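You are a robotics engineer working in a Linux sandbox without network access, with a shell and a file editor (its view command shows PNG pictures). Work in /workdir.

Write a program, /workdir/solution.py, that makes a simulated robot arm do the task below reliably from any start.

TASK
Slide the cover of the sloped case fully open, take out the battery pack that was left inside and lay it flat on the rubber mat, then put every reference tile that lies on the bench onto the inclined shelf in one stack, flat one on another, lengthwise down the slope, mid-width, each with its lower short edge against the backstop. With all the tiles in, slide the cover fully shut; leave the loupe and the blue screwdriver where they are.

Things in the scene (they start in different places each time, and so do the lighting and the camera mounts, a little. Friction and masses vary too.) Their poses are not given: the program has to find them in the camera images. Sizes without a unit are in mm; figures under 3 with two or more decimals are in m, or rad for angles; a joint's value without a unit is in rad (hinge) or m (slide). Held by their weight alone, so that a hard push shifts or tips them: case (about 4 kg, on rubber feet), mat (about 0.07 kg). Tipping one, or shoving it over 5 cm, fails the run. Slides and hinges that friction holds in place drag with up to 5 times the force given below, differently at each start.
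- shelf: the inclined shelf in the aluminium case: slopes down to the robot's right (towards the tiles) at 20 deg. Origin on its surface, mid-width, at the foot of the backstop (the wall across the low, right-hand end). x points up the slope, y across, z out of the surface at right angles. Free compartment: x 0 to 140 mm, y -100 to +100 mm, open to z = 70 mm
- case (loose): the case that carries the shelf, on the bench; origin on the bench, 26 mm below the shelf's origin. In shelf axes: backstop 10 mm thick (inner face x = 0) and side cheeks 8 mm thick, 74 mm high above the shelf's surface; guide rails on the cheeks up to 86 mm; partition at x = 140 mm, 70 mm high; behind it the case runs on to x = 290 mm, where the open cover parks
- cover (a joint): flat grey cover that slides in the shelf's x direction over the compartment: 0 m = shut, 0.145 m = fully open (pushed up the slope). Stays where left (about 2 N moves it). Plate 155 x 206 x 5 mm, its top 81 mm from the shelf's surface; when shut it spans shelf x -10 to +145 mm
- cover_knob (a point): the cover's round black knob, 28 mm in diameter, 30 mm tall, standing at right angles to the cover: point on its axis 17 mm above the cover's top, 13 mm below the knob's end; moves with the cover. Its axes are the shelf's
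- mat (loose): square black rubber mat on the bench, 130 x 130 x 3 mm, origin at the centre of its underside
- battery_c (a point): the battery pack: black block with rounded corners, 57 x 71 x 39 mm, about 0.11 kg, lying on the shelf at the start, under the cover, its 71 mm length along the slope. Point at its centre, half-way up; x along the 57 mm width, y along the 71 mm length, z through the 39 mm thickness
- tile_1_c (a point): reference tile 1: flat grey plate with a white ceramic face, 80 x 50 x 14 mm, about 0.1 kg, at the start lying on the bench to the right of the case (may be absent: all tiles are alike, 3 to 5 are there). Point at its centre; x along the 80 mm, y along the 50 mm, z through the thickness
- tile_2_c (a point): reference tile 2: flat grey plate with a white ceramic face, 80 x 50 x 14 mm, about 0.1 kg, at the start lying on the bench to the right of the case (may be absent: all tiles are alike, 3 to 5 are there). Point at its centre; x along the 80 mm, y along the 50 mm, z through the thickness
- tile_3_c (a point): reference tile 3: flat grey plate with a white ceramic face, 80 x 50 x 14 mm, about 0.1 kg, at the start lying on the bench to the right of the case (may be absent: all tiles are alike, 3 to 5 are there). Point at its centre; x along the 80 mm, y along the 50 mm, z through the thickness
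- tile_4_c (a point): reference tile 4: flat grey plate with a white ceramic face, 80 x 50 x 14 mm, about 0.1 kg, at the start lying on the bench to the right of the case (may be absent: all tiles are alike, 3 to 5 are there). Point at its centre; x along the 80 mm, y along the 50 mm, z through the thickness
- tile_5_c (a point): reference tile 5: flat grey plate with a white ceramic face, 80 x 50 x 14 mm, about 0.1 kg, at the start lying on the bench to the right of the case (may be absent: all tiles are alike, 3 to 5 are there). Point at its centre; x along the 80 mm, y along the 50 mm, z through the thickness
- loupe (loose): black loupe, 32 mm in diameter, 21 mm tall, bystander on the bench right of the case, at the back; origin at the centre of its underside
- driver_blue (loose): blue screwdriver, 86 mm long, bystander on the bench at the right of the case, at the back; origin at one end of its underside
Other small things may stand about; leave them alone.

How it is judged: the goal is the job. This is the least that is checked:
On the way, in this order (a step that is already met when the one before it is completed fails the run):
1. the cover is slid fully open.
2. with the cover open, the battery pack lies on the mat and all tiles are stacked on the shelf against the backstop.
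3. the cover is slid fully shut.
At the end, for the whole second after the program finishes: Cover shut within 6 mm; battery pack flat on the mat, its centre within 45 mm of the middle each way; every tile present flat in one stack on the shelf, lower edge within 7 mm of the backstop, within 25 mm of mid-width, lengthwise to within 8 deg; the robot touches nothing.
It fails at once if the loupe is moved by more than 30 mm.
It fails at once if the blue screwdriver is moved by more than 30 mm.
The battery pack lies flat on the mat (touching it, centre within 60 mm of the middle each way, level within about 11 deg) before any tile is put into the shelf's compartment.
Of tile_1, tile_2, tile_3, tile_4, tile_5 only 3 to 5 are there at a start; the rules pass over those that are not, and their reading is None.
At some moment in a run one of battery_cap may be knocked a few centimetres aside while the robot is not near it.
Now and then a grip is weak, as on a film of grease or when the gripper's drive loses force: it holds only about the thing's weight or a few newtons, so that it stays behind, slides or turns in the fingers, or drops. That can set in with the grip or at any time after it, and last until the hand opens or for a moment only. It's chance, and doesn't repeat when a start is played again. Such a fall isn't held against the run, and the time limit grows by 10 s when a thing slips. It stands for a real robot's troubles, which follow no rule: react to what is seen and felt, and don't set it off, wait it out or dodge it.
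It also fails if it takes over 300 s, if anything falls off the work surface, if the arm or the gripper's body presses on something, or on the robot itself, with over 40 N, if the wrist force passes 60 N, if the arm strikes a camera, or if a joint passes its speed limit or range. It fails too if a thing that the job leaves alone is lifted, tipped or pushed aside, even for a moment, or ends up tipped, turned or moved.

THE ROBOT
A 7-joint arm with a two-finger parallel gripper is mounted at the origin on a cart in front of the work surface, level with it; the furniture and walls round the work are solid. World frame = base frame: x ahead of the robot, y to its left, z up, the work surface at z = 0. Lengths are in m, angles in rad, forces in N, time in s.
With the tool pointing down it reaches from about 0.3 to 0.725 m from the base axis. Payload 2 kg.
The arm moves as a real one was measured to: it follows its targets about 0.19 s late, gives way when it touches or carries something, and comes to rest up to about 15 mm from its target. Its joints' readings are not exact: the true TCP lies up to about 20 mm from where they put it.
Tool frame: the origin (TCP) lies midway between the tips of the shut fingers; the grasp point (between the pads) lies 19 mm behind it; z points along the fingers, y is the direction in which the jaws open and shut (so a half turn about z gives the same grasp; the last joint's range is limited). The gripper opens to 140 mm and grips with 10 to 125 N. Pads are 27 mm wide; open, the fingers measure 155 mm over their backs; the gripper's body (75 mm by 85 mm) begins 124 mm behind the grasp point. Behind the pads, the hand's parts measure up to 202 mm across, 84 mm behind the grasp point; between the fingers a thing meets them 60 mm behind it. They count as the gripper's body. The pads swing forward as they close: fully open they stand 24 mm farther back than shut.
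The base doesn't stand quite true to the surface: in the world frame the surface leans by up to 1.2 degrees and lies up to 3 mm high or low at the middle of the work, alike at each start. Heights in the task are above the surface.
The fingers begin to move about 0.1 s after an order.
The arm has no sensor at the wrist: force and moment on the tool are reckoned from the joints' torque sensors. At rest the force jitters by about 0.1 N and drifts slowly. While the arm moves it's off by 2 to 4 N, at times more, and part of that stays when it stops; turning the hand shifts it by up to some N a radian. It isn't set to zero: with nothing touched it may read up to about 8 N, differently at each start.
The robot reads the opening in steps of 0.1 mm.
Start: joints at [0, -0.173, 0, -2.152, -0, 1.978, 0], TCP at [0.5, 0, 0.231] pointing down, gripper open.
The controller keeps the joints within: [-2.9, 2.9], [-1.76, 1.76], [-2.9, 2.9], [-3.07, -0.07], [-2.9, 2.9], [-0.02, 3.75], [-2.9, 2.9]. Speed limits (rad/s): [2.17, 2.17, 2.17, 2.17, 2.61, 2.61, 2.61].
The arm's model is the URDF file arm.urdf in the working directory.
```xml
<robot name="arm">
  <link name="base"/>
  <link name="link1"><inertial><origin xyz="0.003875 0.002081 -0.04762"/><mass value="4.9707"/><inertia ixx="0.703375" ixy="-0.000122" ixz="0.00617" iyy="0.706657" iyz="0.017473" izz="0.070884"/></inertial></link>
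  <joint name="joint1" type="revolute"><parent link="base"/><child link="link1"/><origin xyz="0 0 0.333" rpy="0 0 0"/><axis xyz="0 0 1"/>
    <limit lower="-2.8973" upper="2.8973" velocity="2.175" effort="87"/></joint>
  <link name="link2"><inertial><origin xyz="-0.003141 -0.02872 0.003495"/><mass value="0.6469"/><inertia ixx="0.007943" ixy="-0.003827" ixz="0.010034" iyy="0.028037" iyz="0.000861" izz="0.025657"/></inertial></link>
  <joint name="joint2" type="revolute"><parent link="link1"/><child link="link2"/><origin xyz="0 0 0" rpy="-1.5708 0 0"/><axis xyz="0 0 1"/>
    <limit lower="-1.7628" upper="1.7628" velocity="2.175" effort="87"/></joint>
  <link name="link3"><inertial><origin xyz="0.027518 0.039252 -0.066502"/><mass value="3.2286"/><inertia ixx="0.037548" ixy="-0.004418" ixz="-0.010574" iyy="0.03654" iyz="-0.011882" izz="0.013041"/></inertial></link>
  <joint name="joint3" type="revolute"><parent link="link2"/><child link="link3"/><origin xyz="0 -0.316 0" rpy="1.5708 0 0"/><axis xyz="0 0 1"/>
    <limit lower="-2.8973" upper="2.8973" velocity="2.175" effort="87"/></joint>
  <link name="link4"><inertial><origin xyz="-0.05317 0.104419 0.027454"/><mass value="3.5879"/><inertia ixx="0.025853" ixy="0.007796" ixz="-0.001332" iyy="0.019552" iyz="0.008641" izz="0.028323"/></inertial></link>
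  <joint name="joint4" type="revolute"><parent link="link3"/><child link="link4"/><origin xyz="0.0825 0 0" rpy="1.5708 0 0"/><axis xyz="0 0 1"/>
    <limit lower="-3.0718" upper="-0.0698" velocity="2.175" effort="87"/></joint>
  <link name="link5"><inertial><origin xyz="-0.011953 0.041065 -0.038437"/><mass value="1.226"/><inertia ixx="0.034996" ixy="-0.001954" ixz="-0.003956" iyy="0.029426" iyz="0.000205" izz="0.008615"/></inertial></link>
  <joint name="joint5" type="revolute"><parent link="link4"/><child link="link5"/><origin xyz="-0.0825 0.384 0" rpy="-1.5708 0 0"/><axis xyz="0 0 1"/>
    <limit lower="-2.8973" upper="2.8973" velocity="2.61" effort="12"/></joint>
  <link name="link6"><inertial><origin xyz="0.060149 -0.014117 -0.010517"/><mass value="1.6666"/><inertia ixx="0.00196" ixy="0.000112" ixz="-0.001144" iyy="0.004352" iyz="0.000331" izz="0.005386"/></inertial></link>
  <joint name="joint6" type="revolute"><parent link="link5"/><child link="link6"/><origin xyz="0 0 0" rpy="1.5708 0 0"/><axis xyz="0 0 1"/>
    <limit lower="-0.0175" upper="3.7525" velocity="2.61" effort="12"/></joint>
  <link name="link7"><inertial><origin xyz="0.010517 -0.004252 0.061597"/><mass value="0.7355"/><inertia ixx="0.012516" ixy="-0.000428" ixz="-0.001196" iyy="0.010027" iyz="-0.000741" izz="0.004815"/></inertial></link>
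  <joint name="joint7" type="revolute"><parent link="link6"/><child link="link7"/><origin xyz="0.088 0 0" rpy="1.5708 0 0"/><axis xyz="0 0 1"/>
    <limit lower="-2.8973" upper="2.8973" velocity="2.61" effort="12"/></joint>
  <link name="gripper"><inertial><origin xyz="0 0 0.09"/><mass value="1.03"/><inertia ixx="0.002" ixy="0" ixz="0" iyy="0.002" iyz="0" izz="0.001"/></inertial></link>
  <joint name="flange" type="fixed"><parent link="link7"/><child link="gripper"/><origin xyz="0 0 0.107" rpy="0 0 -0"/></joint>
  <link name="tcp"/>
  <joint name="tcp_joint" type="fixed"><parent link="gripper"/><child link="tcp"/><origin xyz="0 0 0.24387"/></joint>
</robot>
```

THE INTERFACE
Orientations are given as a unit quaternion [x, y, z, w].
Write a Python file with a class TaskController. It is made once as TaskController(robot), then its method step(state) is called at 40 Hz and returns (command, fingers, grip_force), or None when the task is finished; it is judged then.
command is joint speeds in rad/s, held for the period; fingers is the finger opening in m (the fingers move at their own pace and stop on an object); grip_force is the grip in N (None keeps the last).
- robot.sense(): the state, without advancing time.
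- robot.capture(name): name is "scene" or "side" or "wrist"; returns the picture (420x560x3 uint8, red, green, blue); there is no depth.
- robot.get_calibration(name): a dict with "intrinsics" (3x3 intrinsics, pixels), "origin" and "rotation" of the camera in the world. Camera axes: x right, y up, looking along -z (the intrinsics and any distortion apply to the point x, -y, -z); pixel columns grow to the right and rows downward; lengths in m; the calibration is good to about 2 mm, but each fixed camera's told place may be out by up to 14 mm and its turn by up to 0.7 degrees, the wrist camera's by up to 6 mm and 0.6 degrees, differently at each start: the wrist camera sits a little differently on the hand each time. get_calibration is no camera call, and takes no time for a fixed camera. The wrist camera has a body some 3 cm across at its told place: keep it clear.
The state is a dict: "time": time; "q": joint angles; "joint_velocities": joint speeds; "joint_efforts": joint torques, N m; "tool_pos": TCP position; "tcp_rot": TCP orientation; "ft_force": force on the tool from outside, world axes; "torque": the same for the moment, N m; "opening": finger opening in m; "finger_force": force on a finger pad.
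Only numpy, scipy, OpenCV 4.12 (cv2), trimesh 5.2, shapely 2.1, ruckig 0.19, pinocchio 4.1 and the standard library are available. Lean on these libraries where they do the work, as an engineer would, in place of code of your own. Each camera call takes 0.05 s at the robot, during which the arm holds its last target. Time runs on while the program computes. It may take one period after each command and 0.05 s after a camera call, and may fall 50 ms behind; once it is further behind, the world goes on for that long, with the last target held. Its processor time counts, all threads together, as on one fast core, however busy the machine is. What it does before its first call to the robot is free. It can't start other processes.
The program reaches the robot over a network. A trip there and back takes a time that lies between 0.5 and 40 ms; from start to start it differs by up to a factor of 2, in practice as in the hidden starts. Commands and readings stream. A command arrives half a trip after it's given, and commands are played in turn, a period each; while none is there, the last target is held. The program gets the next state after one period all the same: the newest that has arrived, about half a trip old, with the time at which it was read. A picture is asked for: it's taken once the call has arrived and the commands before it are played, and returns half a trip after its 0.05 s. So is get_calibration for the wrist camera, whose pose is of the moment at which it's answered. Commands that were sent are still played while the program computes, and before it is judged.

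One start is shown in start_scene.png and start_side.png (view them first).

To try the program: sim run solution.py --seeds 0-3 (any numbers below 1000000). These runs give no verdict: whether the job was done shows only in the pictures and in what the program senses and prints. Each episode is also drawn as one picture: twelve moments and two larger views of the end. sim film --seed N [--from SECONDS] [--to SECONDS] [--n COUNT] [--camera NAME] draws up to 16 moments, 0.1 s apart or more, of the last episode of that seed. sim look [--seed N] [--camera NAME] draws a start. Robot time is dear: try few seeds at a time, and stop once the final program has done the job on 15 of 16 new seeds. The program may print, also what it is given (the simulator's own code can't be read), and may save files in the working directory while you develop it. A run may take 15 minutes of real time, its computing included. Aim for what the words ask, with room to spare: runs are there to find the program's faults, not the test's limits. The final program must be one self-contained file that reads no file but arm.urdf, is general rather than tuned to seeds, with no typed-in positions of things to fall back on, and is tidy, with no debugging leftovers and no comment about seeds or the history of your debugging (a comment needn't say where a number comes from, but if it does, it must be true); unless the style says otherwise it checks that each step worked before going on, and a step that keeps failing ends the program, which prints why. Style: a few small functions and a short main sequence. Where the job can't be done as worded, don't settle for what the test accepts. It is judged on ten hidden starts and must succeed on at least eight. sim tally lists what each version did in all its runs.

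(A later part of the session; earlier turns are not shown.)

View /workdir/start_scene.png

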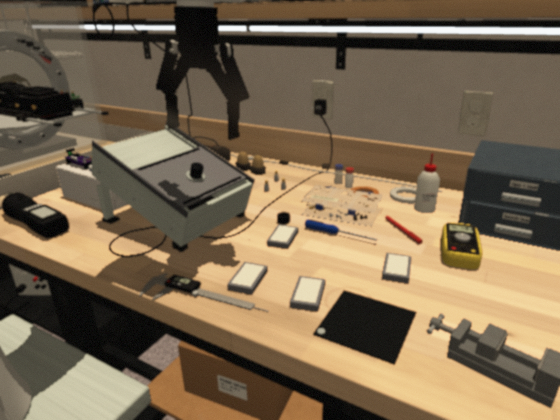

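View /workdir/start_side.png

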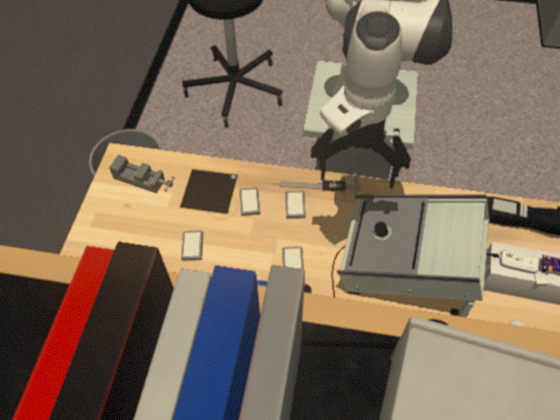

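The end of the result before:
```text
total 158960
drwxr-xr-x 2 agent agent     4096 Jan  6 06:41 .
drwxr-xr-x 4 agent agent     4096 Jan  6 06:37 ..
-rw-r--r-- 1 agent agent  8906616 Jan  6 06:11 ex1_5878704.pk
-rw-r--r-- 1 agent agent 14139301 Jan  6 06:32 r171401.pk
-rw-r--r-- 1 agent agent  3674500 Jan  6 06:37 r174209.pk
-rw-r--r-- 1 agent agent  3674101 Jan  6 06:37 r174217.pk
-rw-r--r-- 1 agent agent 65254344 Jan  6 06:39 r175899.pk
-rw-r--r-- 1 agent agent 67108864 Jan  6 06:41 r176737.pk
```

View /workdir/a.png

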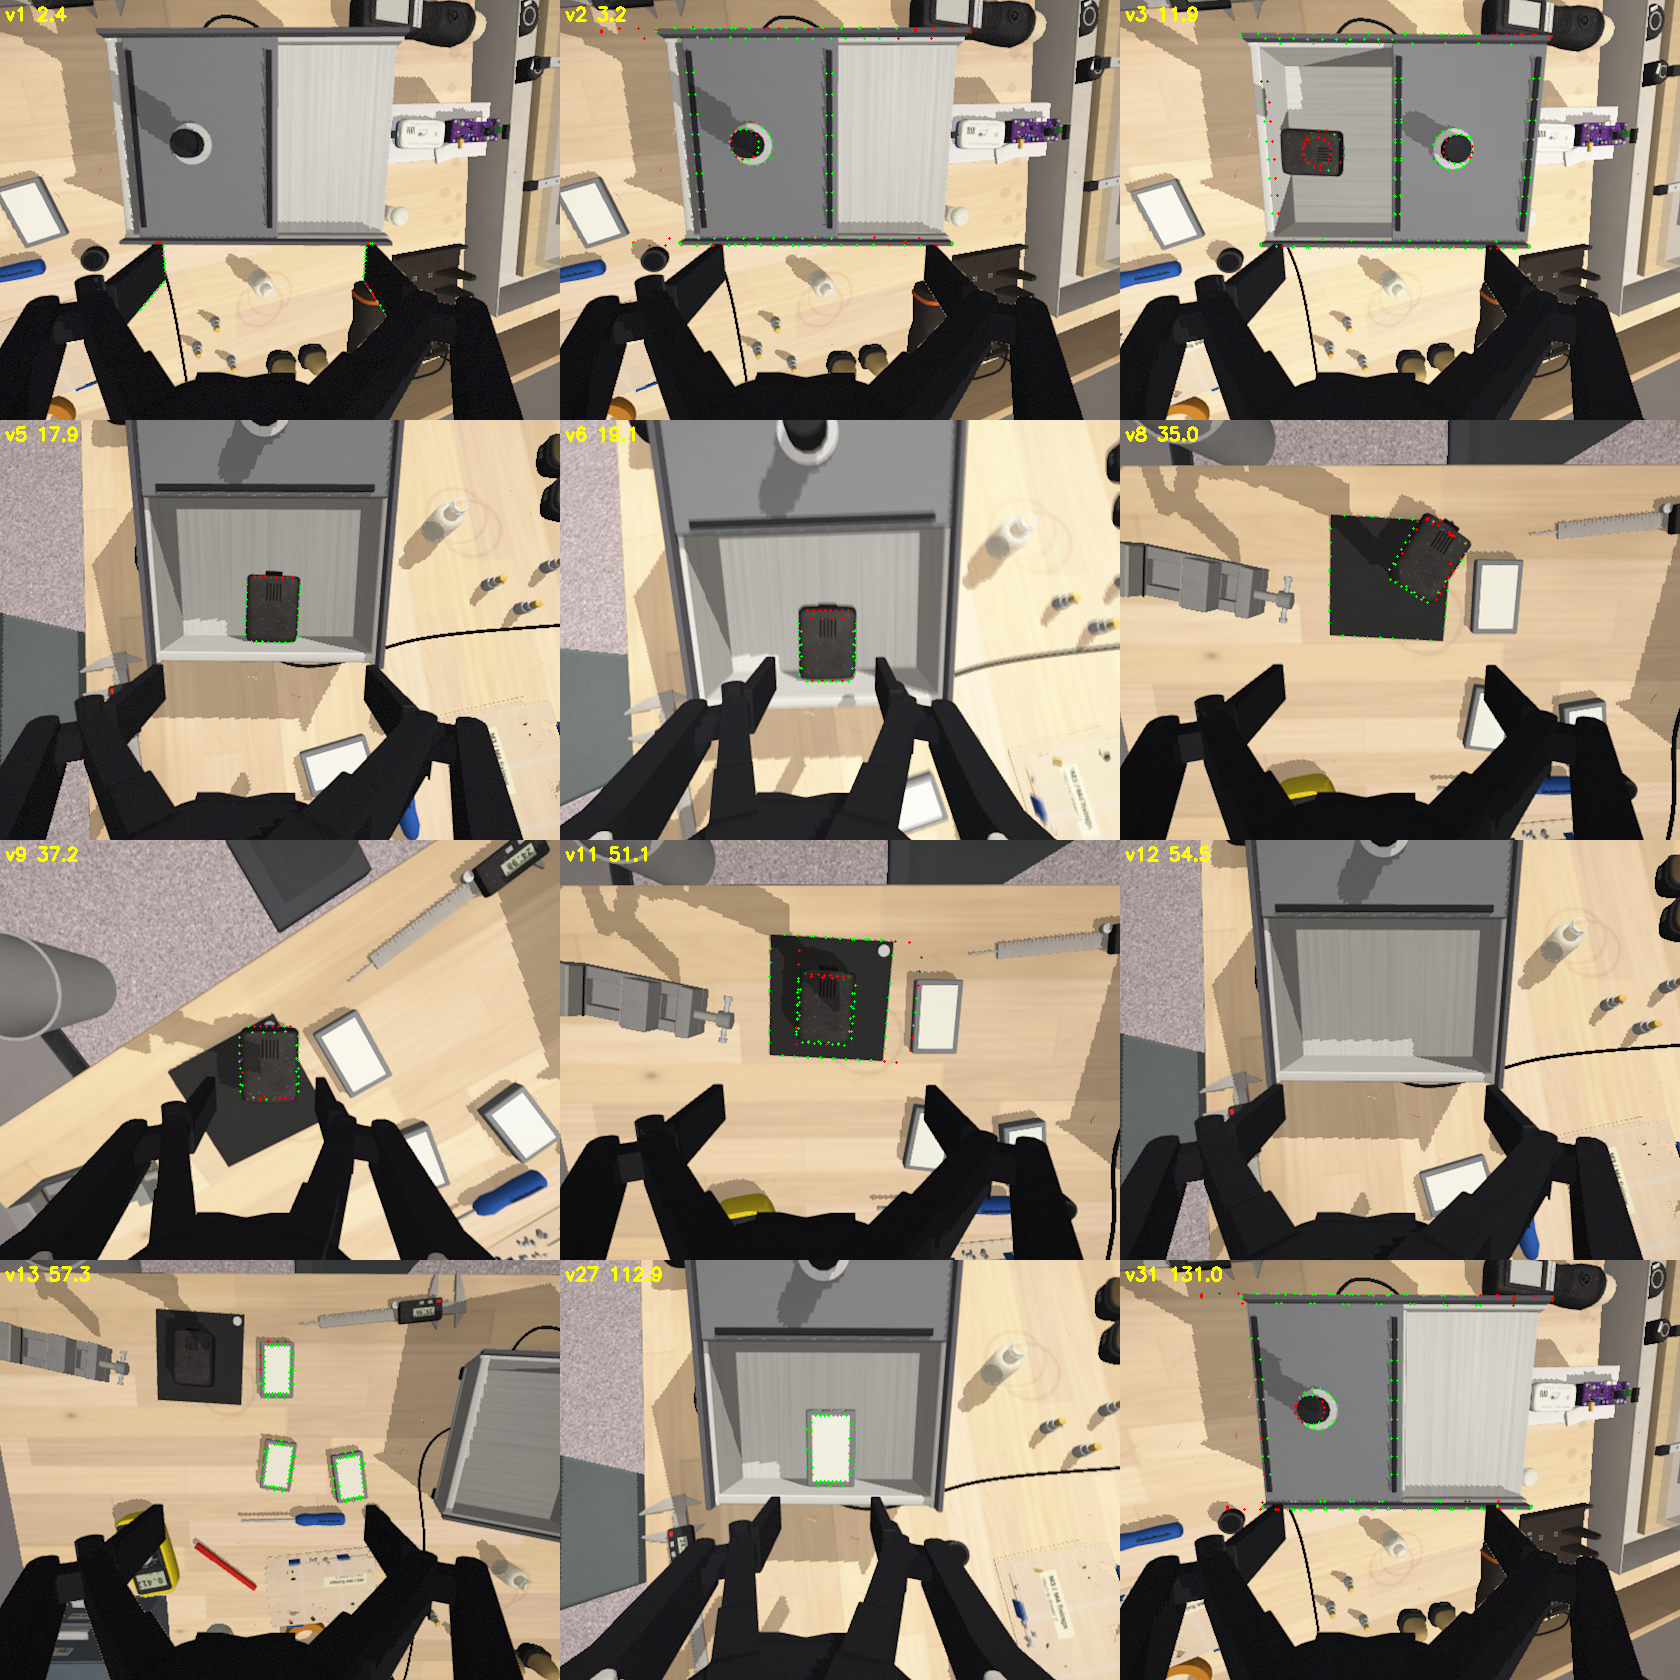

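```bash
cd /workdir; rm d/r176737.pk; cat > t.py <<'E'
import pickle
from p1 import *
from viz import *
from scipy.optimize import least_squares
A=pickle.load(open('d/r171401.pk','rb')); B=pickle.load(open('d/r175899.pk','rb')); C=pickle.load(open('d/r174209.pk','rb'))
def V(R,i):
    p,K,c,*_=R['views'][i]; return View([p] if np.ndim(p)==3 else p[-1:],K,c)
sA=A['views'][2][4][1][1][0][1]; sB=B['views'][3][4][1][1][0][1]; sC=C['views'][2][4][1][1][0][1]
vs=[(V(A,1),sA,.008),(V(A,2),sA,.145),(V(A,3),sA,.145),(V(A,13),sA,.145),(V(A,12),sA,.145),(V(B,2),sB,.0163),(V(B,3),sB,.145),(V(B,30),sB,.145),(V(B,31),sB,0),(V(B,5),sB,.145),(V(B,27),sB,.145),(V(C,2),sC,1e-4)]
def model(p,sl):
    x0,x1,r0,r1,rw,kx,rr,kr,yi=p/1000; y=.108
    case=mirrored(line((x0,y,.086),(x1,y,.086),40),line((x1,yi,.074),(x0,yi,.074),16),line((x0,.1045,.086),(x0,.107,.086),5),line((x1,.107,.086),(x1,.1045,.086),5))
    cov=np.concatenate([*(line((x-s*rw,-s*.085,.082),(x-s*rw,s*.085,.082),16) for x in (r0,r1) for s in (1,-1)),polygon(circle(kx,.082,rr),1),polygon(circle(kx,.111,kr)[::-1],1)])
    return np.r_[case,cov+np.diag([sl,0,0])]
p=np.array([-10,290,-2,137,3.3,56,22,14.3,103.]); Ts=[v.fit(model(p,sl),v.fit(model(p,sl),T)[1])[1] for v,T,sl in vs]; sls=np.array([v[2] for v in vs]); free=(sls>0)&(sls<.1)
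for it in range(3):
    ms=[v[0].match(model(p,sl),T,2) for v,T,sl in zip(vs,Ts,sls)]
    def res(x):
        out=[]
        for k,(v,T,sl,m) in enumerate(zip(vs,Ts,sls,ms)):
            d=x[9+7*k:16+7*k]/1000; ok=np.isfinite(m[2])
            out.append((((v[0].project(model(x[:9],sl+d[6]*free[k]),moved(T,d[:6]))[0]-m[0])*m[1]).sum(1)-m[2])[ok])
        return np.r_[np.concatenate(out),x[9:]*.01]
    x=np.r_[p,np.zeros(7*len(vs))]; r0=res(x); J=np.array([res(x+e)-r0 for e in np.eye(len(x))]).T
    r=least_squares(lambda d:r0+J@d,x*0,lambda d:J,loss='cauchy',f_scale=.4); x=x+r.x; p=x[:9]; d=x[9:].reshape(-1,7)/1000
    Ts=[moved(T,a[:6]) for T,a in zip(Ts,d)]; sls=sls+d[:,6]*free; print(p,np.median(abs(r.fun)))
for T,s in zip(Ts,sls): print(fmt(T),s)
for R,i,k in((A,13,3),(B,27,10)): print(fmt(inv(Ts[k])@R['views'][i][4][0][1][0][1]))
ims=[]
for k in (2,9,1,6):
    v=vs[k][0]; X,Y=np.meshgrid(np.arange(-20,100,.2),np.arange(60,-60,-.2)); P=np.stack([X,Y,X*0+34,X*0+1000],-1)/1000@(inv(v.camera)@Ts[k])[:3].T@v.K.T
    g=cv2.remap(v.grey,np.float32(P[...,:2]/P[...,2:]),None,cv2.INTER_CUBIC); g=(255*(g.clip(0,255)/255)**.5).astype('u1'); g[::50,::5]=255; g[::5,::50]=255; ims.append(g)
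mont('a.png',ims,2)
L=B['log']; t=np.array([s['time'] for s,*_ in L])
for p,K,c,tt,_ in B['views'][:16]:
    i=np.searchsorted(t,tt); print(len(p),np.array([norm(L[j][0]['tool_pos']-L[i+1][0]['tool_pos'])*1000 for j in range(i-12,i+2,2)]))
E
python t.py
```

View /workdir/a.png

```text
[-10.  289.4  -2.2 136.3   3.2  55.9  21.4  13.4 103.5] 0.10305563635624529
[ -9.8 289.5  -2.1 136.4   3.2  56.1  21.4  13.4 103.5] 0.09682132420105985
[ -9.5 289.8  -1.9 136.6   3.2  56.3  21.4  13.3 103.5] 0.09661907680603402
[549.3  23.8  36.9  -1.2 -19.6  96.5] 0.011170186370257771
[548.8  23.8  36.1  -1.2 -19.8  96.5] 0.145
[545.4  26.7  29.6  -0.8 -19.5  96.6] 0.145
[545.6  26.   29.5  -1.  -19.4  96.6] 0.145
[548.2  27.   31.9  -3.2 -19.6  96.7] 0.145
[536.8   7.7  35.   -1.  -20.4  83.8] 0.019210098816506933
[536.3   7.8  35.2  -1.  -20.3  83.9] 0.145
[536.4   7.6  34.9  -1.1 -20.2  83.9] 0.145
[536.4   7.9  35.6  -1.1 -20.1  83.9] 0.0
[535.4   9.4  28.8  -1.6 -19.6  84. ] 0.145
[535.4   8.1  28.7  -1.6 -19.7  83.9] 0.145
[557.2  17.   36.5  -0.9 -19.4  93.2] 0.0016230649511496363
[39.7  0.   0.3  0.  -0.8  0. ]
[39.7 -2.7 30.9  0.5 -1.5 -0.1]
2 [0. 0. 0. 0. 0. 0. 0.]
1 [2.5 2.2 1.7 1.2 0.7 0.3 0.1]
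2 [0.1 0.1 0.1 0.1 0.1 0.1 0.1]
2 [3.7 4.2 3.8 2.8 1.7 0.7 0.2]
1 [2.  1.8 1.2 0.6 0.2 0.  0. ]
1 [0.1 0.1 0.  0.  0.  0.  0. ]
8 [4.8 3.7 1.9 1.7 3.  3.6 3.4]
1 [0.8 0.8 0.6 0.4 0.1 0.  0. ]
8 [1.1 1.  0.7 0.4 0.1 0.  0. ]
8 [2.4 2.1 1.3 0.7 1.  1.3 1.3]
1 [1.5 1.5 1.2 0.8 0.3 0.  0. ]
8 [1.1 1.  0.8 0.4 0.2 0.  0. ]
2 [0.4 0.5 0.3 0.2 0.1 0.  0. ]
2 [0.4 0.3 0.2 0.1 0.  0.  0. ]
1 [2.4 2.3 1.7 1.  0.4 0.1 0. ]
1 [10.2  9.8  7.9  5.3  2.6  0.7  0.7]
```

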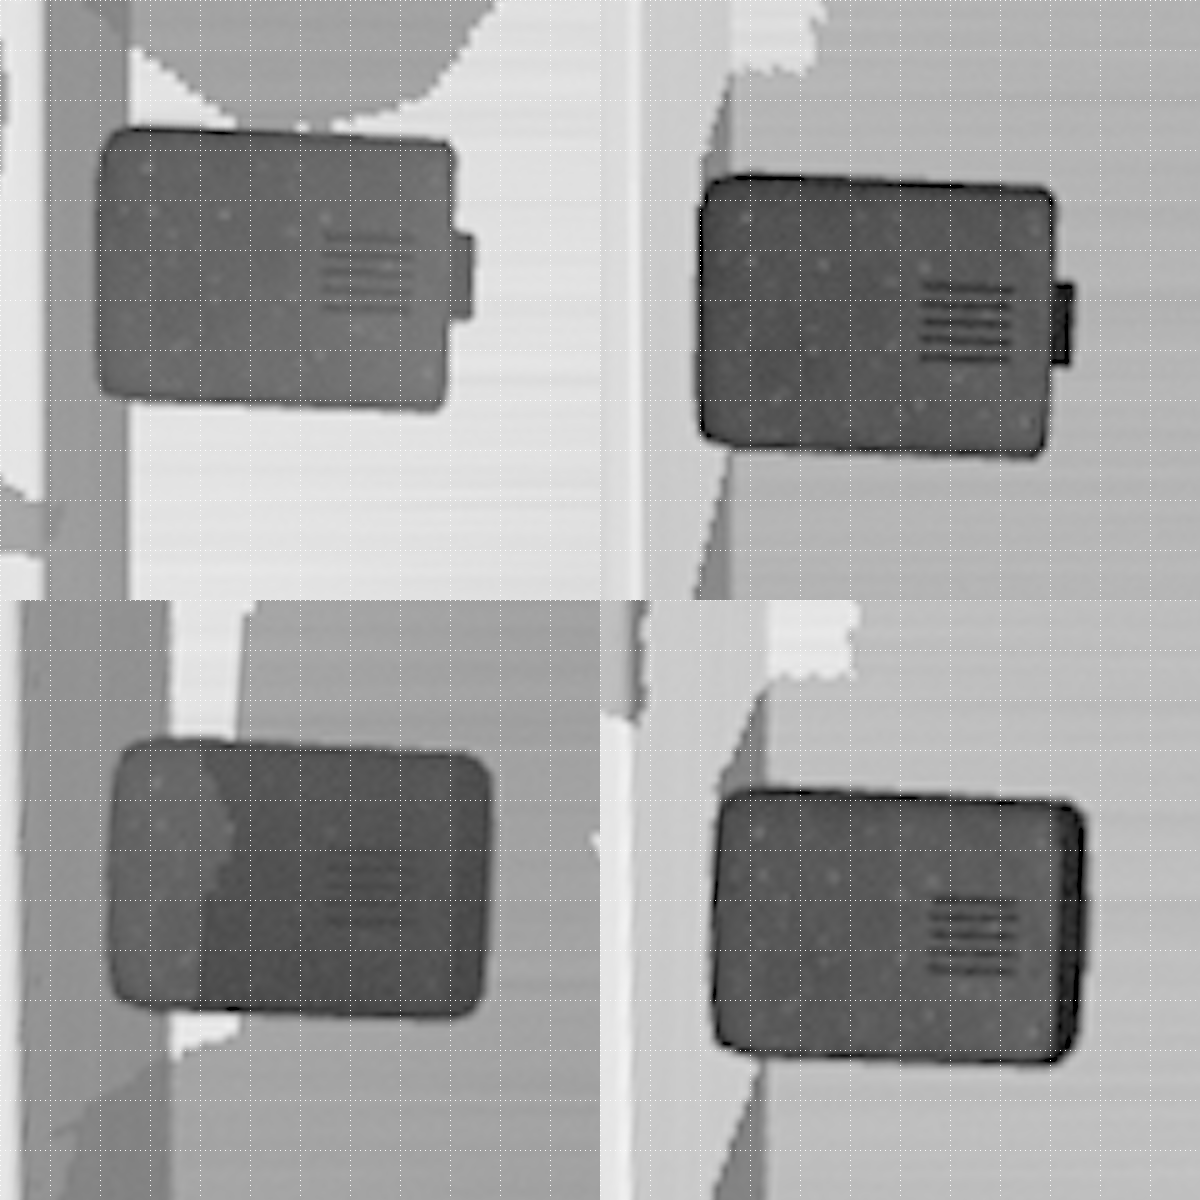

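```bash
cd /workdir; python - <<'E'
s=open('p1.py').read()
a=s.index('FACE_EDGES ='); b=s.index('def case_edges')
s=s[:a]+'''PLATE_EDGES = dark_box(TILE, 6)
TILE_EDGES = np.concatenate([dark_box(TILE, 5), polygon(corners(0.069, 0.039, TILE[2]), 7)])
BATTERY_OUTLINE = dark_box((0.070, 0.055, 0.035), 8)
BATTERY_EDGES = np.concatenate([  # its rounded flanks are darker than its top
    BATTERY_OUTLINE, polygon(corners(0.065, 0.050, 0.038), 4)])
MAT_EDGES = dark_box(MAT, 8)
CASE_EDGES = mirrored(  # the rails and their ends
    line((-0.010, 0.108, 0.086), (0.290, 0.108, 0.086), 16),
    line((0.290, 0.1035, 0.074), (-0.010, 0.1035, 0.074), 8),
    line((-0.010, 0.1045, 0.086), (-0.010, 0.107, 0.086), 5),
    line((0.290, 0.107, 0.086), (0.290, 0.1045, 0.086), 5))
COVER_EDGES = np.concatenate([  # the rails beside it, its two ribs, the knob and its collar
    mirrored(line((-0.010, 0.108, 0.086), (0.145, 0.108, 0.086), 10)),
    *(line((x - s * 0.0032, -s * 0.09, 0.082), (x - s * 0.0032, s * 0.09, 0.082), 8)
      for x in (-0.002, 0.1365) for s in (1, -1)),
    polygon(circle(KNOB_X, 0.082, 0.0214), 1),
    polygon(circle(KNOB_X, COVER_TOP + 0.030, 0.0135)[::-1], 1)])
FINGER_EDGES = mirrored(  # the pads of the open hand
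    line((0.0135, 0.071, 0.024), (-0.0135, 0.071, 0.024), 8),
    line((0.0135, 0.071, 0.070), (0.0135, 0.071, 0.024), 8),
    line((-0.0135, 0.071, 0.024), (-0.0135, 0.077, 0.024), 3))


'''+s[b:]
open('p1.py','w').write(s)
s=open('p2.py').read()
a=s.index('        yield from self.hold(0.35)')
s=s[:a]+'''        for _ in range(6):
            before = self.hand
            yield from self.hold(0.2)
            if norm(gap(before, self.hand)[:3]) < 0.0007 and norm(self.state["joint_velocities"]) < 0.012:
                break
        pictures = [self.robot.capture("wrist") for _ in range(shots)]
        self.state = self.robot.sense()
        return View(pictures, self.intrinsics, self.hand @ self.mount)


'''
s=s.replace("0.8 * error","0.6 * error")
open('p2.py','w').write(s)
s=open('hooks.py').read()
s=s.replace("append((p,K,c,","append(((len(p),s.grey.astype('f2')),K,c,")
open('hooks.py','w').write(s)
s=open('show.py').read().replace("V=View(p,K,c)","p=[p[1][...,None]]*p[0]; V=View(p,K,c)").replace("np.mean(p,0)","np.repeat(p[0].astype('f4'),3,2)"); open('show.py','w').write(s)

s=open('p3.py').read()
a=s.index('def find_case'); b=s.index('def measure_case'); c=s.index('def pick(')
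s=s[:a]+'''def get_bearings(arm):
    """Rough poses of the shelf, the bench to its right and the mat.

    Also corrects the camera's mount by where the camera sees the fingertips."""
    view = yield from arm.look(shots=2)
    shelf = best(view.find(COVER_EDGES, pose(*arm.hand[:2, 3], SHELF_HEIGHT), (0.14, 0.14),
                           yaws(66, 114, 3, pitch=-SLOPE), 0.3), "the case")
    bench = pose(MID_REACH, shelf[1, 3] - 0.03 - BENCH_SPAN[1])
    view = yield from arm.look(bench @ pose(-0.04, 0.03, 0.22) @ DOWN, shots=2)
    fingers = view.find(FINGER_EDGES, arm.hand @ DOWN, (0.012, 0.012), [pose()], 0.6, tilt=0.005)
    arm.mount = DOWN @ inv(best(fingers, "the fingertips")) @ view.camera
    view.camera = arm.hand @ arm.mount
    mat = best(view.find(MAT_EDGES, bench, BENCH_SPAN, yaws(-45, 40, 5), 0.6), "the mat")
    return shelf, bench @ pose(z=mat[2, 3]), mat


'''+s[b:c]+'''def aim(arm, model, thing, surface, width, turn=0, shots=1):
    """Take a close look from above a thing.

    Returns its height above the surface and the hand pose astride it on the surface, or None."""
    def astride(T):
        T = inv(surface) @ T @ pose(yaw=turn)
        yaw = yaw_of(T, near=-45 - yaw_of(surface, near=45))  # within the last joint's range
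        return T[2, 3], surface @ pose(*T[:2, 3], yaw=yaw) @ DOWN

    arm.opening = width + PLAY
    view = yield from arm.look(astride(thing)[1] @ pose(z=-0.095), shots=shots)
    found = view.find(model, thing, (0.016, 0.016), yaws(-6, 6, 6), 0.5, tilt=0.05)
    return astride(found[0][1]) if found else None


def seize(arm, width):
    """Shut the fingers and lift a little; True if something of that width came along."""
    for lift in (0.035, 0):
        if abs((yield from arm.grip(0)) - width) > 0.008:
            print("The grip failed.")
            yield from let_go(arm, width)
            return False
        if lift:
            yield from arm.move(arm.hand @ pose(z=-lift))
    return True


def let_go(arm, width):
    yield from arm.grip(width + PLAY)
    yield from arm.move(raised(arm.hand))


def lay_down(arm, shelf, spot, width):
    """Carry what is held to a spot on the bench, lower it until it touches and let go."""
    if (inv(shelf) @ arm.hand)[0, 3] > 0:
        yield from arm.move(raised(arm.hand), before_backstop(shelf), spot @ pose(z=0.055) @ DOWN)
    else:
        yield from arm.move(spot @ pose(z=0.055) @ DOWN)
    if arm.state["opening"] > 0.01:
        yield from arm.feel(-spot[:3, 2], 0.065, speed=0.03)
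    else:
        print("Dropped on the way.")
    yield from let_go(arm, width)


def find_battery(arm, bench, mat):
    """The battery's pose outside the case; None if it lies wholly on the mat."""
    arm.opening, turns = 0.14, yaws(-90, 84, 6)
    for shift in (0, 0.04, -0.04):  # the hand's shadow moves along
        view = yield from arm.look(pose(*mat[:3, 3]) @ pose(0.075, shift, 0.13) @ DOWN, shots=8)
        mat = best(view.find(MAT_EDGES, mat, (0.04, 0.04), yaws(-15, 15, 3), 0.5), "the mat")
        if found := view.find(BATTERY_EDGES, mat, (0.1, 0.1), turns, 0.55, tries=12):
            offset = (inv(mat) @ found[0][1])[:2, 3]
            print(f"The battery lies {np.round(offset * 1000)} mm from the mat's middle.")
            return None if abs(offset).max() < 0.028 else found[0][1]
    view = yield from arm.look(over_bench(bench), shots=2)
    return best(view.find(BATTERY_OUTLINE, bench, BENCH_SPAN, turns, 0.7, tries=20), "the battery")


def carry_battery(arm, shelf, battery, surface, mat, endwise):
    """One try at laying the battery on the mat, gripped high enough to clear tiles beside it."""
    width = BATTERY[0] if endwise else BATTERY[1]
    if astride := (yield from aim(arm, BATTERY_EDGES, battery, surface, width, 90 * endwise, 8)):
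        if (yield from arm.move(astride[1] @ pose(z=-0.017), speed=0.06, touch=8)):
            print("Something is in the fingers' way.")
            yield from let_go(arm, width)
        elif (yield from seize(arm, width)):
            yield from lay_down(arm, shelf, mat, width)


def unload_battery(arm, shelf, mat):
    for _ in attempts("take the battery out", 6):
        view = yield from arm.look(over_compartment(shelf))
        found = view.find(BATTERY_OUTLINE, shelf @ pose(0.07), SHELF_SPAN, yaws(-90, 84, 6), 0.65)
        if not found:
            return
        T = inv(shelf) @ found[0][1]
        x, y = T[:2, 3]
        if abs(y) < 0.04:
            yield from carry_battery(arm, shelf, found[0][1], shelf, mat, abs(yaw_of(T)) > 45)
        else:  # no room for a finger by the cheek: drag it to the middle by its top
            arm.opening = 0
            yield from arm.move(*(shelf @ pose(x, y - np.sign(y) * 0.012, z) @ JAWS_ACROSS for z in (0.1, 0.05)))
            yield from arm.feel(-shelf[:3, 2], 0.025)
            yield from arm.move(arm.hand @ pose(z=0.004), arm.hand @ pose(0, -y, 0.004), speed=0.04, touch=15)
            yield from arm.move(raised(arm.hand))


def keep_battery_on_mat(arm, shelf, bench, mat):
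    for attempt in attempts("lay the battery on the mat", 5):
        battery = yield from find_battery(arm, bench, mat)
        if battery is None:
            return
        along, across = abs((inv(battery) @ mat)[:2, 3])  # what stopped it is on its far side
        yield from carry_battery(arm, shelf, battery, bench, mat, (across > along) != attempt % 2)


def stack_height(shelf, tile):
    """Number of tiles in the stack if this one lies properly on top of it, else 0."""
    T = inv(shelf) @ tile
    x, y, z = T[:3, 3]
    print("tile",fmt(T))
    in_place = abs(x - TILE[0] / 2) < 0.004 and abs(y) < 0.008 and abs(yaw_of(T)) < 4
    return round(z / TILE[2]) + 1 if in_place and tilt_of(T) < 6 else 0


def count_tiles(inside, outside, shelf, bench, stacked, total):
    """The number of tiles stacked, and (model, pose, surface) of the others, nearest first."""
    places = [(inside, shelf, shelf @ pose(0.07, 0, level * TILE[2]), SHELF_SPAN, 4)
              for level in range(stacked, -1, -1)] + [(outside, bench, bench, BENCH_SPAN, 25)]
    flat = yaws(-90, 82, 8)
    leaning = [turn @ pose(**{axis: angle}) for turn in flat
               for axis in ("roll", "pitch") for angle in (-25, 25)]
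    seen, loose = [], []
    for model, turns, tilt, least in ((TILE_EDGES, flat, 0.05, 0.72), (PLATE_EDGES, flat, 0.05, 0.74),
                                      (TILE_EDGES, leaning, 0.3, 0.7)):
        for view, surface, plane, span, tries in places:
            for _, tile in view.find(model, plane, span, turns, least, tries, tilt=tilt):
                if all(norm(gap(tile, other)[:2]) > 0.03 for other in seen):
                    seen.append(tile)
                    if surface is shelf and (height := stack_height(shelf, tile)):
                        stacked = height
                    else:
                        loose.append((model, tile, surface))
        if stacked + len(loose) >= total:  # else one fell: face down, or against something
            break
    print(f"{stacked} tiles stacked, {len(loose)} to go.")
    return stacked, sorted(loose, key=lambda t: (t[2] is bench, norm(gap(t[1], shelf)[:2])))


def pick_tile(arm, model, tile, surface):
    """Grip a tile with the fingertips just clear of what it lies on; True if it is lifted."""
    astride = yield from aim(arm, model, tile, surface, TILE[1])
    if not astride:
        return False
    height, hand = astride
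    touched = yield from arm.move(hand @ pose(z=-max(height + 0.002, 0.006)), speed=0.07, touch=8)
    if touched or height < 0.009 and (yield from arm.feel(-surface[:3, 2], 0.025)):
        yield from arm.move(arm.hand @ pose(z=-0.005))
    return (yield from seize(arm, TILE[1]))


def tile_in_hand(arm, model, *goals):
    """Move, then see the held tile's offset from the fingertips; None unless it is held level."""
    view = yield from arm.look(*goals)
    found = view.find(model, arm.hand @ DOWN, (0.028, 0), [pose()], 0.5, tilt=0.2)
    if found and abs(arm.state["opening"] - TILE[1]) < 0.008:
        held = inv(arm.hand @ DOWN) @ found[0][1]
        print("held",fmt(held))
        if tilt_of(held) < 10 and abs(held[0, 3]) < 0.015:
            return held[:3, 3]
    print("The tile slipped.")
    return None


def place_tile(arm, model, shelf, level, via):
    """Lay the held tile against the backstop on top of `level` others; False if it slips first."""
    if (yield from tile_in_hand(arm, model)) is None:
        return False
    held = yield from tile_in_hand(arm, model, via, shelf @ pose(0.06, 0, 0.1) @ JAWS_ACROSS)
    if held is None:
        return False
    near = pose(TILE[0] / 2 + held[0] + 0.012, 0, level * TILE[2] - held[2] + 0.006)
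    if (yield from arm.move(shelf @ near @ JAWS_ACROSS, speed=0.07, touch=8)):
        yield from arm.move(arm.hand @ pose(z=-0.004))
    yield from arm.feel(-shelf[:3, 0], 0.026, force=5)
    yield from arm.feel(-shelf[:3, 2], 0.02, force=7)
    print("down",fmt(inv(shelf)@arm.hand@inv(JAWS_ACROSS)@pose(-held[0],0,held[2]-level*.014)))
    return True


def stack_tiles(arm, case, bench, mat):
    stacked = total = 0
    free_spot = None
    for _ in attempts("stack the tiles", 10):
        inside = yield from arm.look(over_compartment(case), shots=2)
        shelf = best(inside.find(case_edges(COVER_TRAVEL), case, (0.012, 0.012), [pose()], 0.3, tilt=0.003), "the case")
        print("shelf",fmt(inv(case)@shelf))
        yield from keep_battery_on_mat(arm, shelf, bench, mat)
        outside = yield from arm.look(over_bench(bench), shots=2)
        stacked, loose = count_tiles(inside, outside, shelf, bench, stacked, total)
        total = total or max(len(loose), 3)
        if not loose:
            if stacked < total:
                raise Failure("cannot see all the tiles")
            return
        model, tile, surface = loose[0]
        if free_spot is None:
            free_spot = pose(*tile[:3, 3], yaw=yaw_of(tile, near=-45))
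        if (yield from pick_tile(arm, model, tile, surface)):
            via = before_backstop(shelf) if surface is bench else raised(arm.hand)
            if (yield from place_tile(arm, model, shelf, stacked, via)) or arm.state["opening"] < 0.01:
                yield from let_go(arm, TILE[1])
            else:
                yield from lay_down(arm, shelf, free_spot, TILE[1])


def main(arm):
    shelf, bench, mat = yield from get_bearings(arm)
    shelf = yield from slide_cover(arm, shelf, COVER_TRAVEL)
    yield from unload_battery(arm, shelf, mat)
    yield from stack_tiles(arm, shelf, bench, mat)
    yield from slide_cover(arm, shelf, 0)
    yield from keep_battery_on_mat(arm, shelf, bench, mat)


'''
open('p3.py','w').write(s)
s=open('p1.py').read()
s=s.replace("GRIP_FORCE = 40\n","MID_REACH = 0.5\nSHELF_SPAN, BENCH_SPAN = (0.048, 0.08), (0.2, 0.26)  # half sizes of the areas searched\nGRIP_FORCE = 40\n")
open('p1.py','w').write(s)
E
cat p1.py p2.py p3.py p4.py hooks.py > dev.py; time sim run dev.py --seeds 10,2,5,14
```

```text
seed 10: ran (190.93 s, 13.15 s of it while the program computed)
  peaks (forces smoothed over 0.04 s; joint_speed as a share of its limit): {'wrist_N': 13.28, 'joint_speed': 0.51}
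  printed:
    The cover is 1.2 mm open.
    The cover is 145.2 mm open.
    shelf [ 0.9  2.4 -1.7  0.1  0.   0.1]
    The battery lies [ 1. -1.] mm from the mat's middle.
    0 tiles stacked, 5 to go.
    held [-2.1 -0.1 -3.7 -0.2 -0.7 -0.1]
    held [-2.  -0.1 -3.5  0.4 -0.4 -0.1]
    down [42.8  1.6 -2.7 -0.  -0.3  0.1]
    shelf [ 1.   2.4 -1.5  0.1 -0.   0.1]
    The battery lies [ 1. -1.] mm from the mat's middle.
    tile [40.9  2.3 -5.3 -0.1 -2.6 -0.3]
    1 tiles stacked, 4 to go.
    held [-2.2  0.  -2.9 -0.3  0.4 -0.9]
    held [-1.7 -0.2 -3.8 -0.1 -0.2 -0.8]
    down [44.2  1.6 -4.3  0.1 -0.3  0.2]
    shelf [ 1.   2.4 -1.6  0.1 -0.   0.1]
    The battery lies [44. 74.] mm from the mat's middle.
    The battery lies [0. 2.] mm from the mat's middle.
    tile [41.1  2.2  9.7 -0.3  0.2 -0.5]
    2 tiles stacked, 3 to go.
    held [ 0.3 -0.2 -3.6 -0.9 -0.  -0.6]
    held [ 0.3 -0.1 -3.5  0.  -0.2 -0.4]
    down [43.8  1.5 -4.  -0.1 -0.3  0.2]
    shelf [ 1.   2.4 -1.5  0.1  0.   0.1]
    The battery lies [ 0. -4.] mm from the mat's middle.
    tile [40.9  2.3 23.8  0.   0.2 -0.2]
    3 tiles stacked, 2 to go.
    held [ 1.1  0.1 -3.8  0.3 -0.2  0.3]
    held [  4.3  -0.2 -10.6   0.3  -0.6  -0.2]
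    down [42.8  1.9 -4.6  0.1 -0.3  0.1]
    shelf [ 1.   2.4 -1.5  0.1  0.   0.1]
    The battery lies [ 0. -4.] mm from the mat's middle.
    tile [40.8  2.7 37.8 -0.2  0.1 -0.1]
    4 tiles stacked, 1 to go.
    held [-0.5 -0.1 -4.3 -0.3  0.2 -0.4]
    held [-0.3 -0.3 -4.  -0.7 -0.1 -0.4]
    down [43.1  1.1 -4.2 -0.1 -0.2  0.2]
    shelf [ 1.   2.4 -1.5  0.1 -0.   0.1]
    The battery lies [1. 2.] mm from the mat's middle.
    tile [40.8  1.9 51.8 -0.3  0.4 -0.1]
    5 tiles stacked, 0 to go.
    The cover is 145.3 mm open.
    The cover is -0.1 mm open.
    The battery lies [ 0. -5.] mm from the mat's middle.
    Finished.
    d/r183530.pk
seed 2: ran (164.2 s, 11.43 s of it while the program computed)
  peaks (forces smoothed over 0.04 s; joint_speed as a share of its limit): {'wrist_N': 14.81, 'joint_speed': 0.49}
  printed:
    The cover is 4.7 mm open.
    The cover is 145.0 mm open.
    shelf [ 0.   2.1 -1.5  0.   0.1  0.1]
    The battery lies [ 2. -1.] mm from the mat's middle.
    0 tiles stacked, 4 to go.
    held [ 0.2 -0.  -3.3 -0.3 -0.4 -0.1]
    held [ 0.1  0.  -2.5  0.5 -0.7  0.3]
    down [44.4 -0.4 -2.9 -0.2 -0.4  0. ]
    shelf [ 0.3  2.1 -1.4  0.   0.1  0.2]
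    The battery lies [ 50. -29.] mm from the mat's middle.
    The battery lies [ 5. -1.] mm from the mat's middle.
    tile [40.9 -1.  -3.2 -0.2 -1.3 -0.2]
    1 tiles stacked, 3 to go.
    held [-1.8  0.2 -2.8  1.1 -0.1  0.1]
    held [-2.   0.2 -1.7  0.9 -0.3  0.3]
    down [44.   0.3 -2.4 -0.  -0.3 -0. ]
    shelf [ 0.2  2.1 -1.5  0.   0.1  0.2]
    The battery lies [ 5. -1.] mm from the mat's middle.
    tile [41.  -0.1 12.3  0.  -0.7  0.1]
    2 tiles stacked, 2 to go.
    held [ 0.2 -0.1 -3.2 -0.7  0.4 -0.2]
    held [-0.2  0.1 -1.8  0.3  0.4  0.2]
    down [44.2 -0.1 -2.1 -0.2 -0.2  0.1]
    shelf [ 0.3  2.1 -1.3  0.   0.1  0.2]
    The battery lies [ 5. -1.] mm from the mat's middle.
    tile [40.6 -0.2 23.9 -0.2  0.3 -0.1]
    3 tiles stacked, 1 to go.
    held [ 1.   0.1 -3.4  0.2  0.2  0.4]
    held [ 0.6  0.1 -2.1  0.5  0.1  0.8]
    down [43.8  0.2 -2.2 -0.1 -0.2 -0.1]
    shelf [ 0.2  2.1 -1.4  0.   0.1  0.2]
    The battery lies [ 5. -1.] mm from the mat's middle.
    tile [41.1  0.3 39.1  0.1 -0.3  0.1]
    4 tiles stacked, 0 to go.
    The cover is 145.2 mm open.
    The cover is -0.2 mm open.
    The battery lies [ 5. -1.] mm from the mat's middle.
    Finished.
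    d/r183343.pk
seed 5: ran (161.47 s, 11.18 s of it while the program computed)
  peaks (forces smoothed over 0.04 s; joint_speed as a share of its limit): {'wrist_N': 16.72, 'joint_speed': 0.5}
  printed:
    The cover is 0.9 mm open.
    The cover is 145.0 mm open.
    shelf [ 0.1  2.1 -1.7  0.   0.   0.2]
    The battery lies [ 94. -19.] mm from the mat's middle.
    The battery lies [ 3. -1.] mm from the mat's middle.
    0 tiles stacked, 3 to go.
    held [-2.7  0.  -3.3  0.6  0.2 -0.7]
    held [-2.5  0.  -3.1  0.6  0.1 -0.7]
    down [44.9  0.1 -3.2 -0.1 -0.3  0. ]
    shelf [ 0.4  2.2 -1.6  0.   0.   0.2]
    The battery lies [3. 0.] mm from the mat's middle.
    tile [40.9 -0.4 -3.5  0.   0.2 -0.5]
    1 tiles stacked, 2 to go.
    held [ 1.   0.2 -4.   1.1 -0.6  0.5]
    held [ 0.9 -0.3 -3.4 -0.8  0.3 -0.1]
    down [44.1  0.1 -3.4 -0.1 -0.4 -0.1]
    shelf [ 0.4  2.1 -1.5  0.   0.   0.2]
    The battery lies [ 4. -1.] mm from the mat's middle.
    tile [41.  -0.  12.4 -0.1  0.3 -0.5]
    2 tiles stacked, 1 to go.
    held [-0.7 -0.2 -3.3 -0.5  0.2 -0. ]
    The tile slipped.
    shelf [ 0.3  2.2 -1.6  0.   0.   0.2]
    The battery lies [ 3. -0.] mm from the mat's middle.
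    tile [40.9 -0.1 14.4 -0.  -0.2 -0.4]
    2 tiles stacked, 1 to go.
    held [-1.1 -0.  -3.2  0.4  0.3 -0.1]
    held [-0.9 -0.1 -3.  -0.   0.3 -0.2]
    down [43.9 -0.2 -3.4 -0.2 -0.3  0.1]
    shelf [ 0.4  2.2 -1.6  0.   0.   0.2]
    The battery lies [ 4. -1.] mm from the mat's middle.
    tile [40.8 -0.1 25.8 -0.1  0.5 -0.4]
    3 tiles stacked, 0 to go.
    The cover is 145.3 mm open.
    The cover is -0.0 mm open.
    The battery lies [ 4. -1.] mm from the mat's middle.
    Finished.
    d/r183310.pk
seed 14: ran (206.98 s, 15.86 s of it while the program computed)
  peaks (forces smoothed over 0.04 s; joint_speed as a share of its limit): {'wrist_N': 14.97, 'joint_speed': 0.51}
  printed:
    The cover is 9.0 mm open.
    The cover is 145.0 mm open.
    shelf [ 1.   1.9 -2.2  0.1 -0.   0.2]
    The battery lies [ 16. -60.] mm from the mat's middle.
    The battery lies [20.  7.] mm from the mat's middle.
    0 tiles stacked, 5 to go.
    held [-1.5 -0.  -3.5  0.2 -0.5 -0.4]
    held [-1.3 -0.2 -3.6 -0.1 -0.5 -0.6]
    down [44.5  1.2 -4.4  0.1 -0.5  0.2]
    shelf [ 1.2  2.  -2.   0.1 -0.   0.2]
    The battery lies [13. -1.] mm from the mat's middle.
    tile [40.9  1.8 -2.9 -0.2  0.5 -0.2]
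    1 tiles stacked, 4 to go.
    held [-0.4 -0.1 -3.8 -0.5 -0.4 -0.9]
    held [-0.5 -0.2 -3.5 -0.1 -0.  -0.9]
    down [44.1  0.2 -4.4 -0.1 -0.3  0.2]
    shelf [ 1.2  2.  -2.   0.1 -0.   0.2]
    The battery lies [13. -1.] mm from the mat's middle.
    tile [41.2  1.2  9.7 -0.1 -0.2 -0.7]
    2 tiles stacked, 3 to go.
    held [ 1.1 -0.2 -3.3 -0.8  0.  -0. ]
    held [ 1.   0.1 -2.7  0.8 -0.1  0. ]
    down [41.6  1.5 -2.5  0.  -0.1  0. ]
    shelf [ 1.2  2.1 -2.1  0.  -0.   0.2]
    The battery lies [13. -1.] mm from the mat's middle.
    tile [41.4  2.3 25.  -0.  -1.7 -0.4]
    3 tiles stacked, 2 to go.
    held [ 1.4 -0.1 -3.9 -0.2 -0.4  0.4]
    held [ 1.5  0.2 -3.8  1.9 -0.4  0.6]
    down [43.   0.7 -4.3 -0.  -0.3 -0.2]
    shelf [ 1.2  2.  -2.1  0.  -0.   0.2]
    The battery lies [13. -1.] mm from the mat's middle.
    tile [40.7  1.6 38.1 -0.5  0.  -0.1]
    4 tiles stacked, 1 to go.
    held [ 0.2 -0.1 -4.2 -0.4 -0.2 -0.2]
    held [ 0.3 -0.3 -3.9 -0.9  0.1 -0.3]
    down [42.7  0.6 -4.2 -0.1 -0.1  0.1]
    shelf [ 1.1  2.  -2.   0.1 -0.   0.2]
    The battery lies [13. -1.] mm from the mat's middle.
    tile [40.8  1.5 51.6 -0.2 -0.2  0.1]
    5 tiles stacked, 0 to go.
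    The cover is 145.4 mm open.
    The cover is -0.0 mm open.
    The battery lies [13. -1.] mm from the mat's middle.
    Finished.
    d/r183752.pk
seed 2 drawn, picture: /workdir/pics/film_10_2.png
seed 5 drawn, picture: /workdir/pics/film_10_5.png
seed 10 drawn, picture: /workdir/pics/film_10_10.png
seed 14 drawn, picture: /workdir/pics/film_10_14.png
4 run

real	4m14.246s
user	0m0.016s
sys	0m0.016s
```

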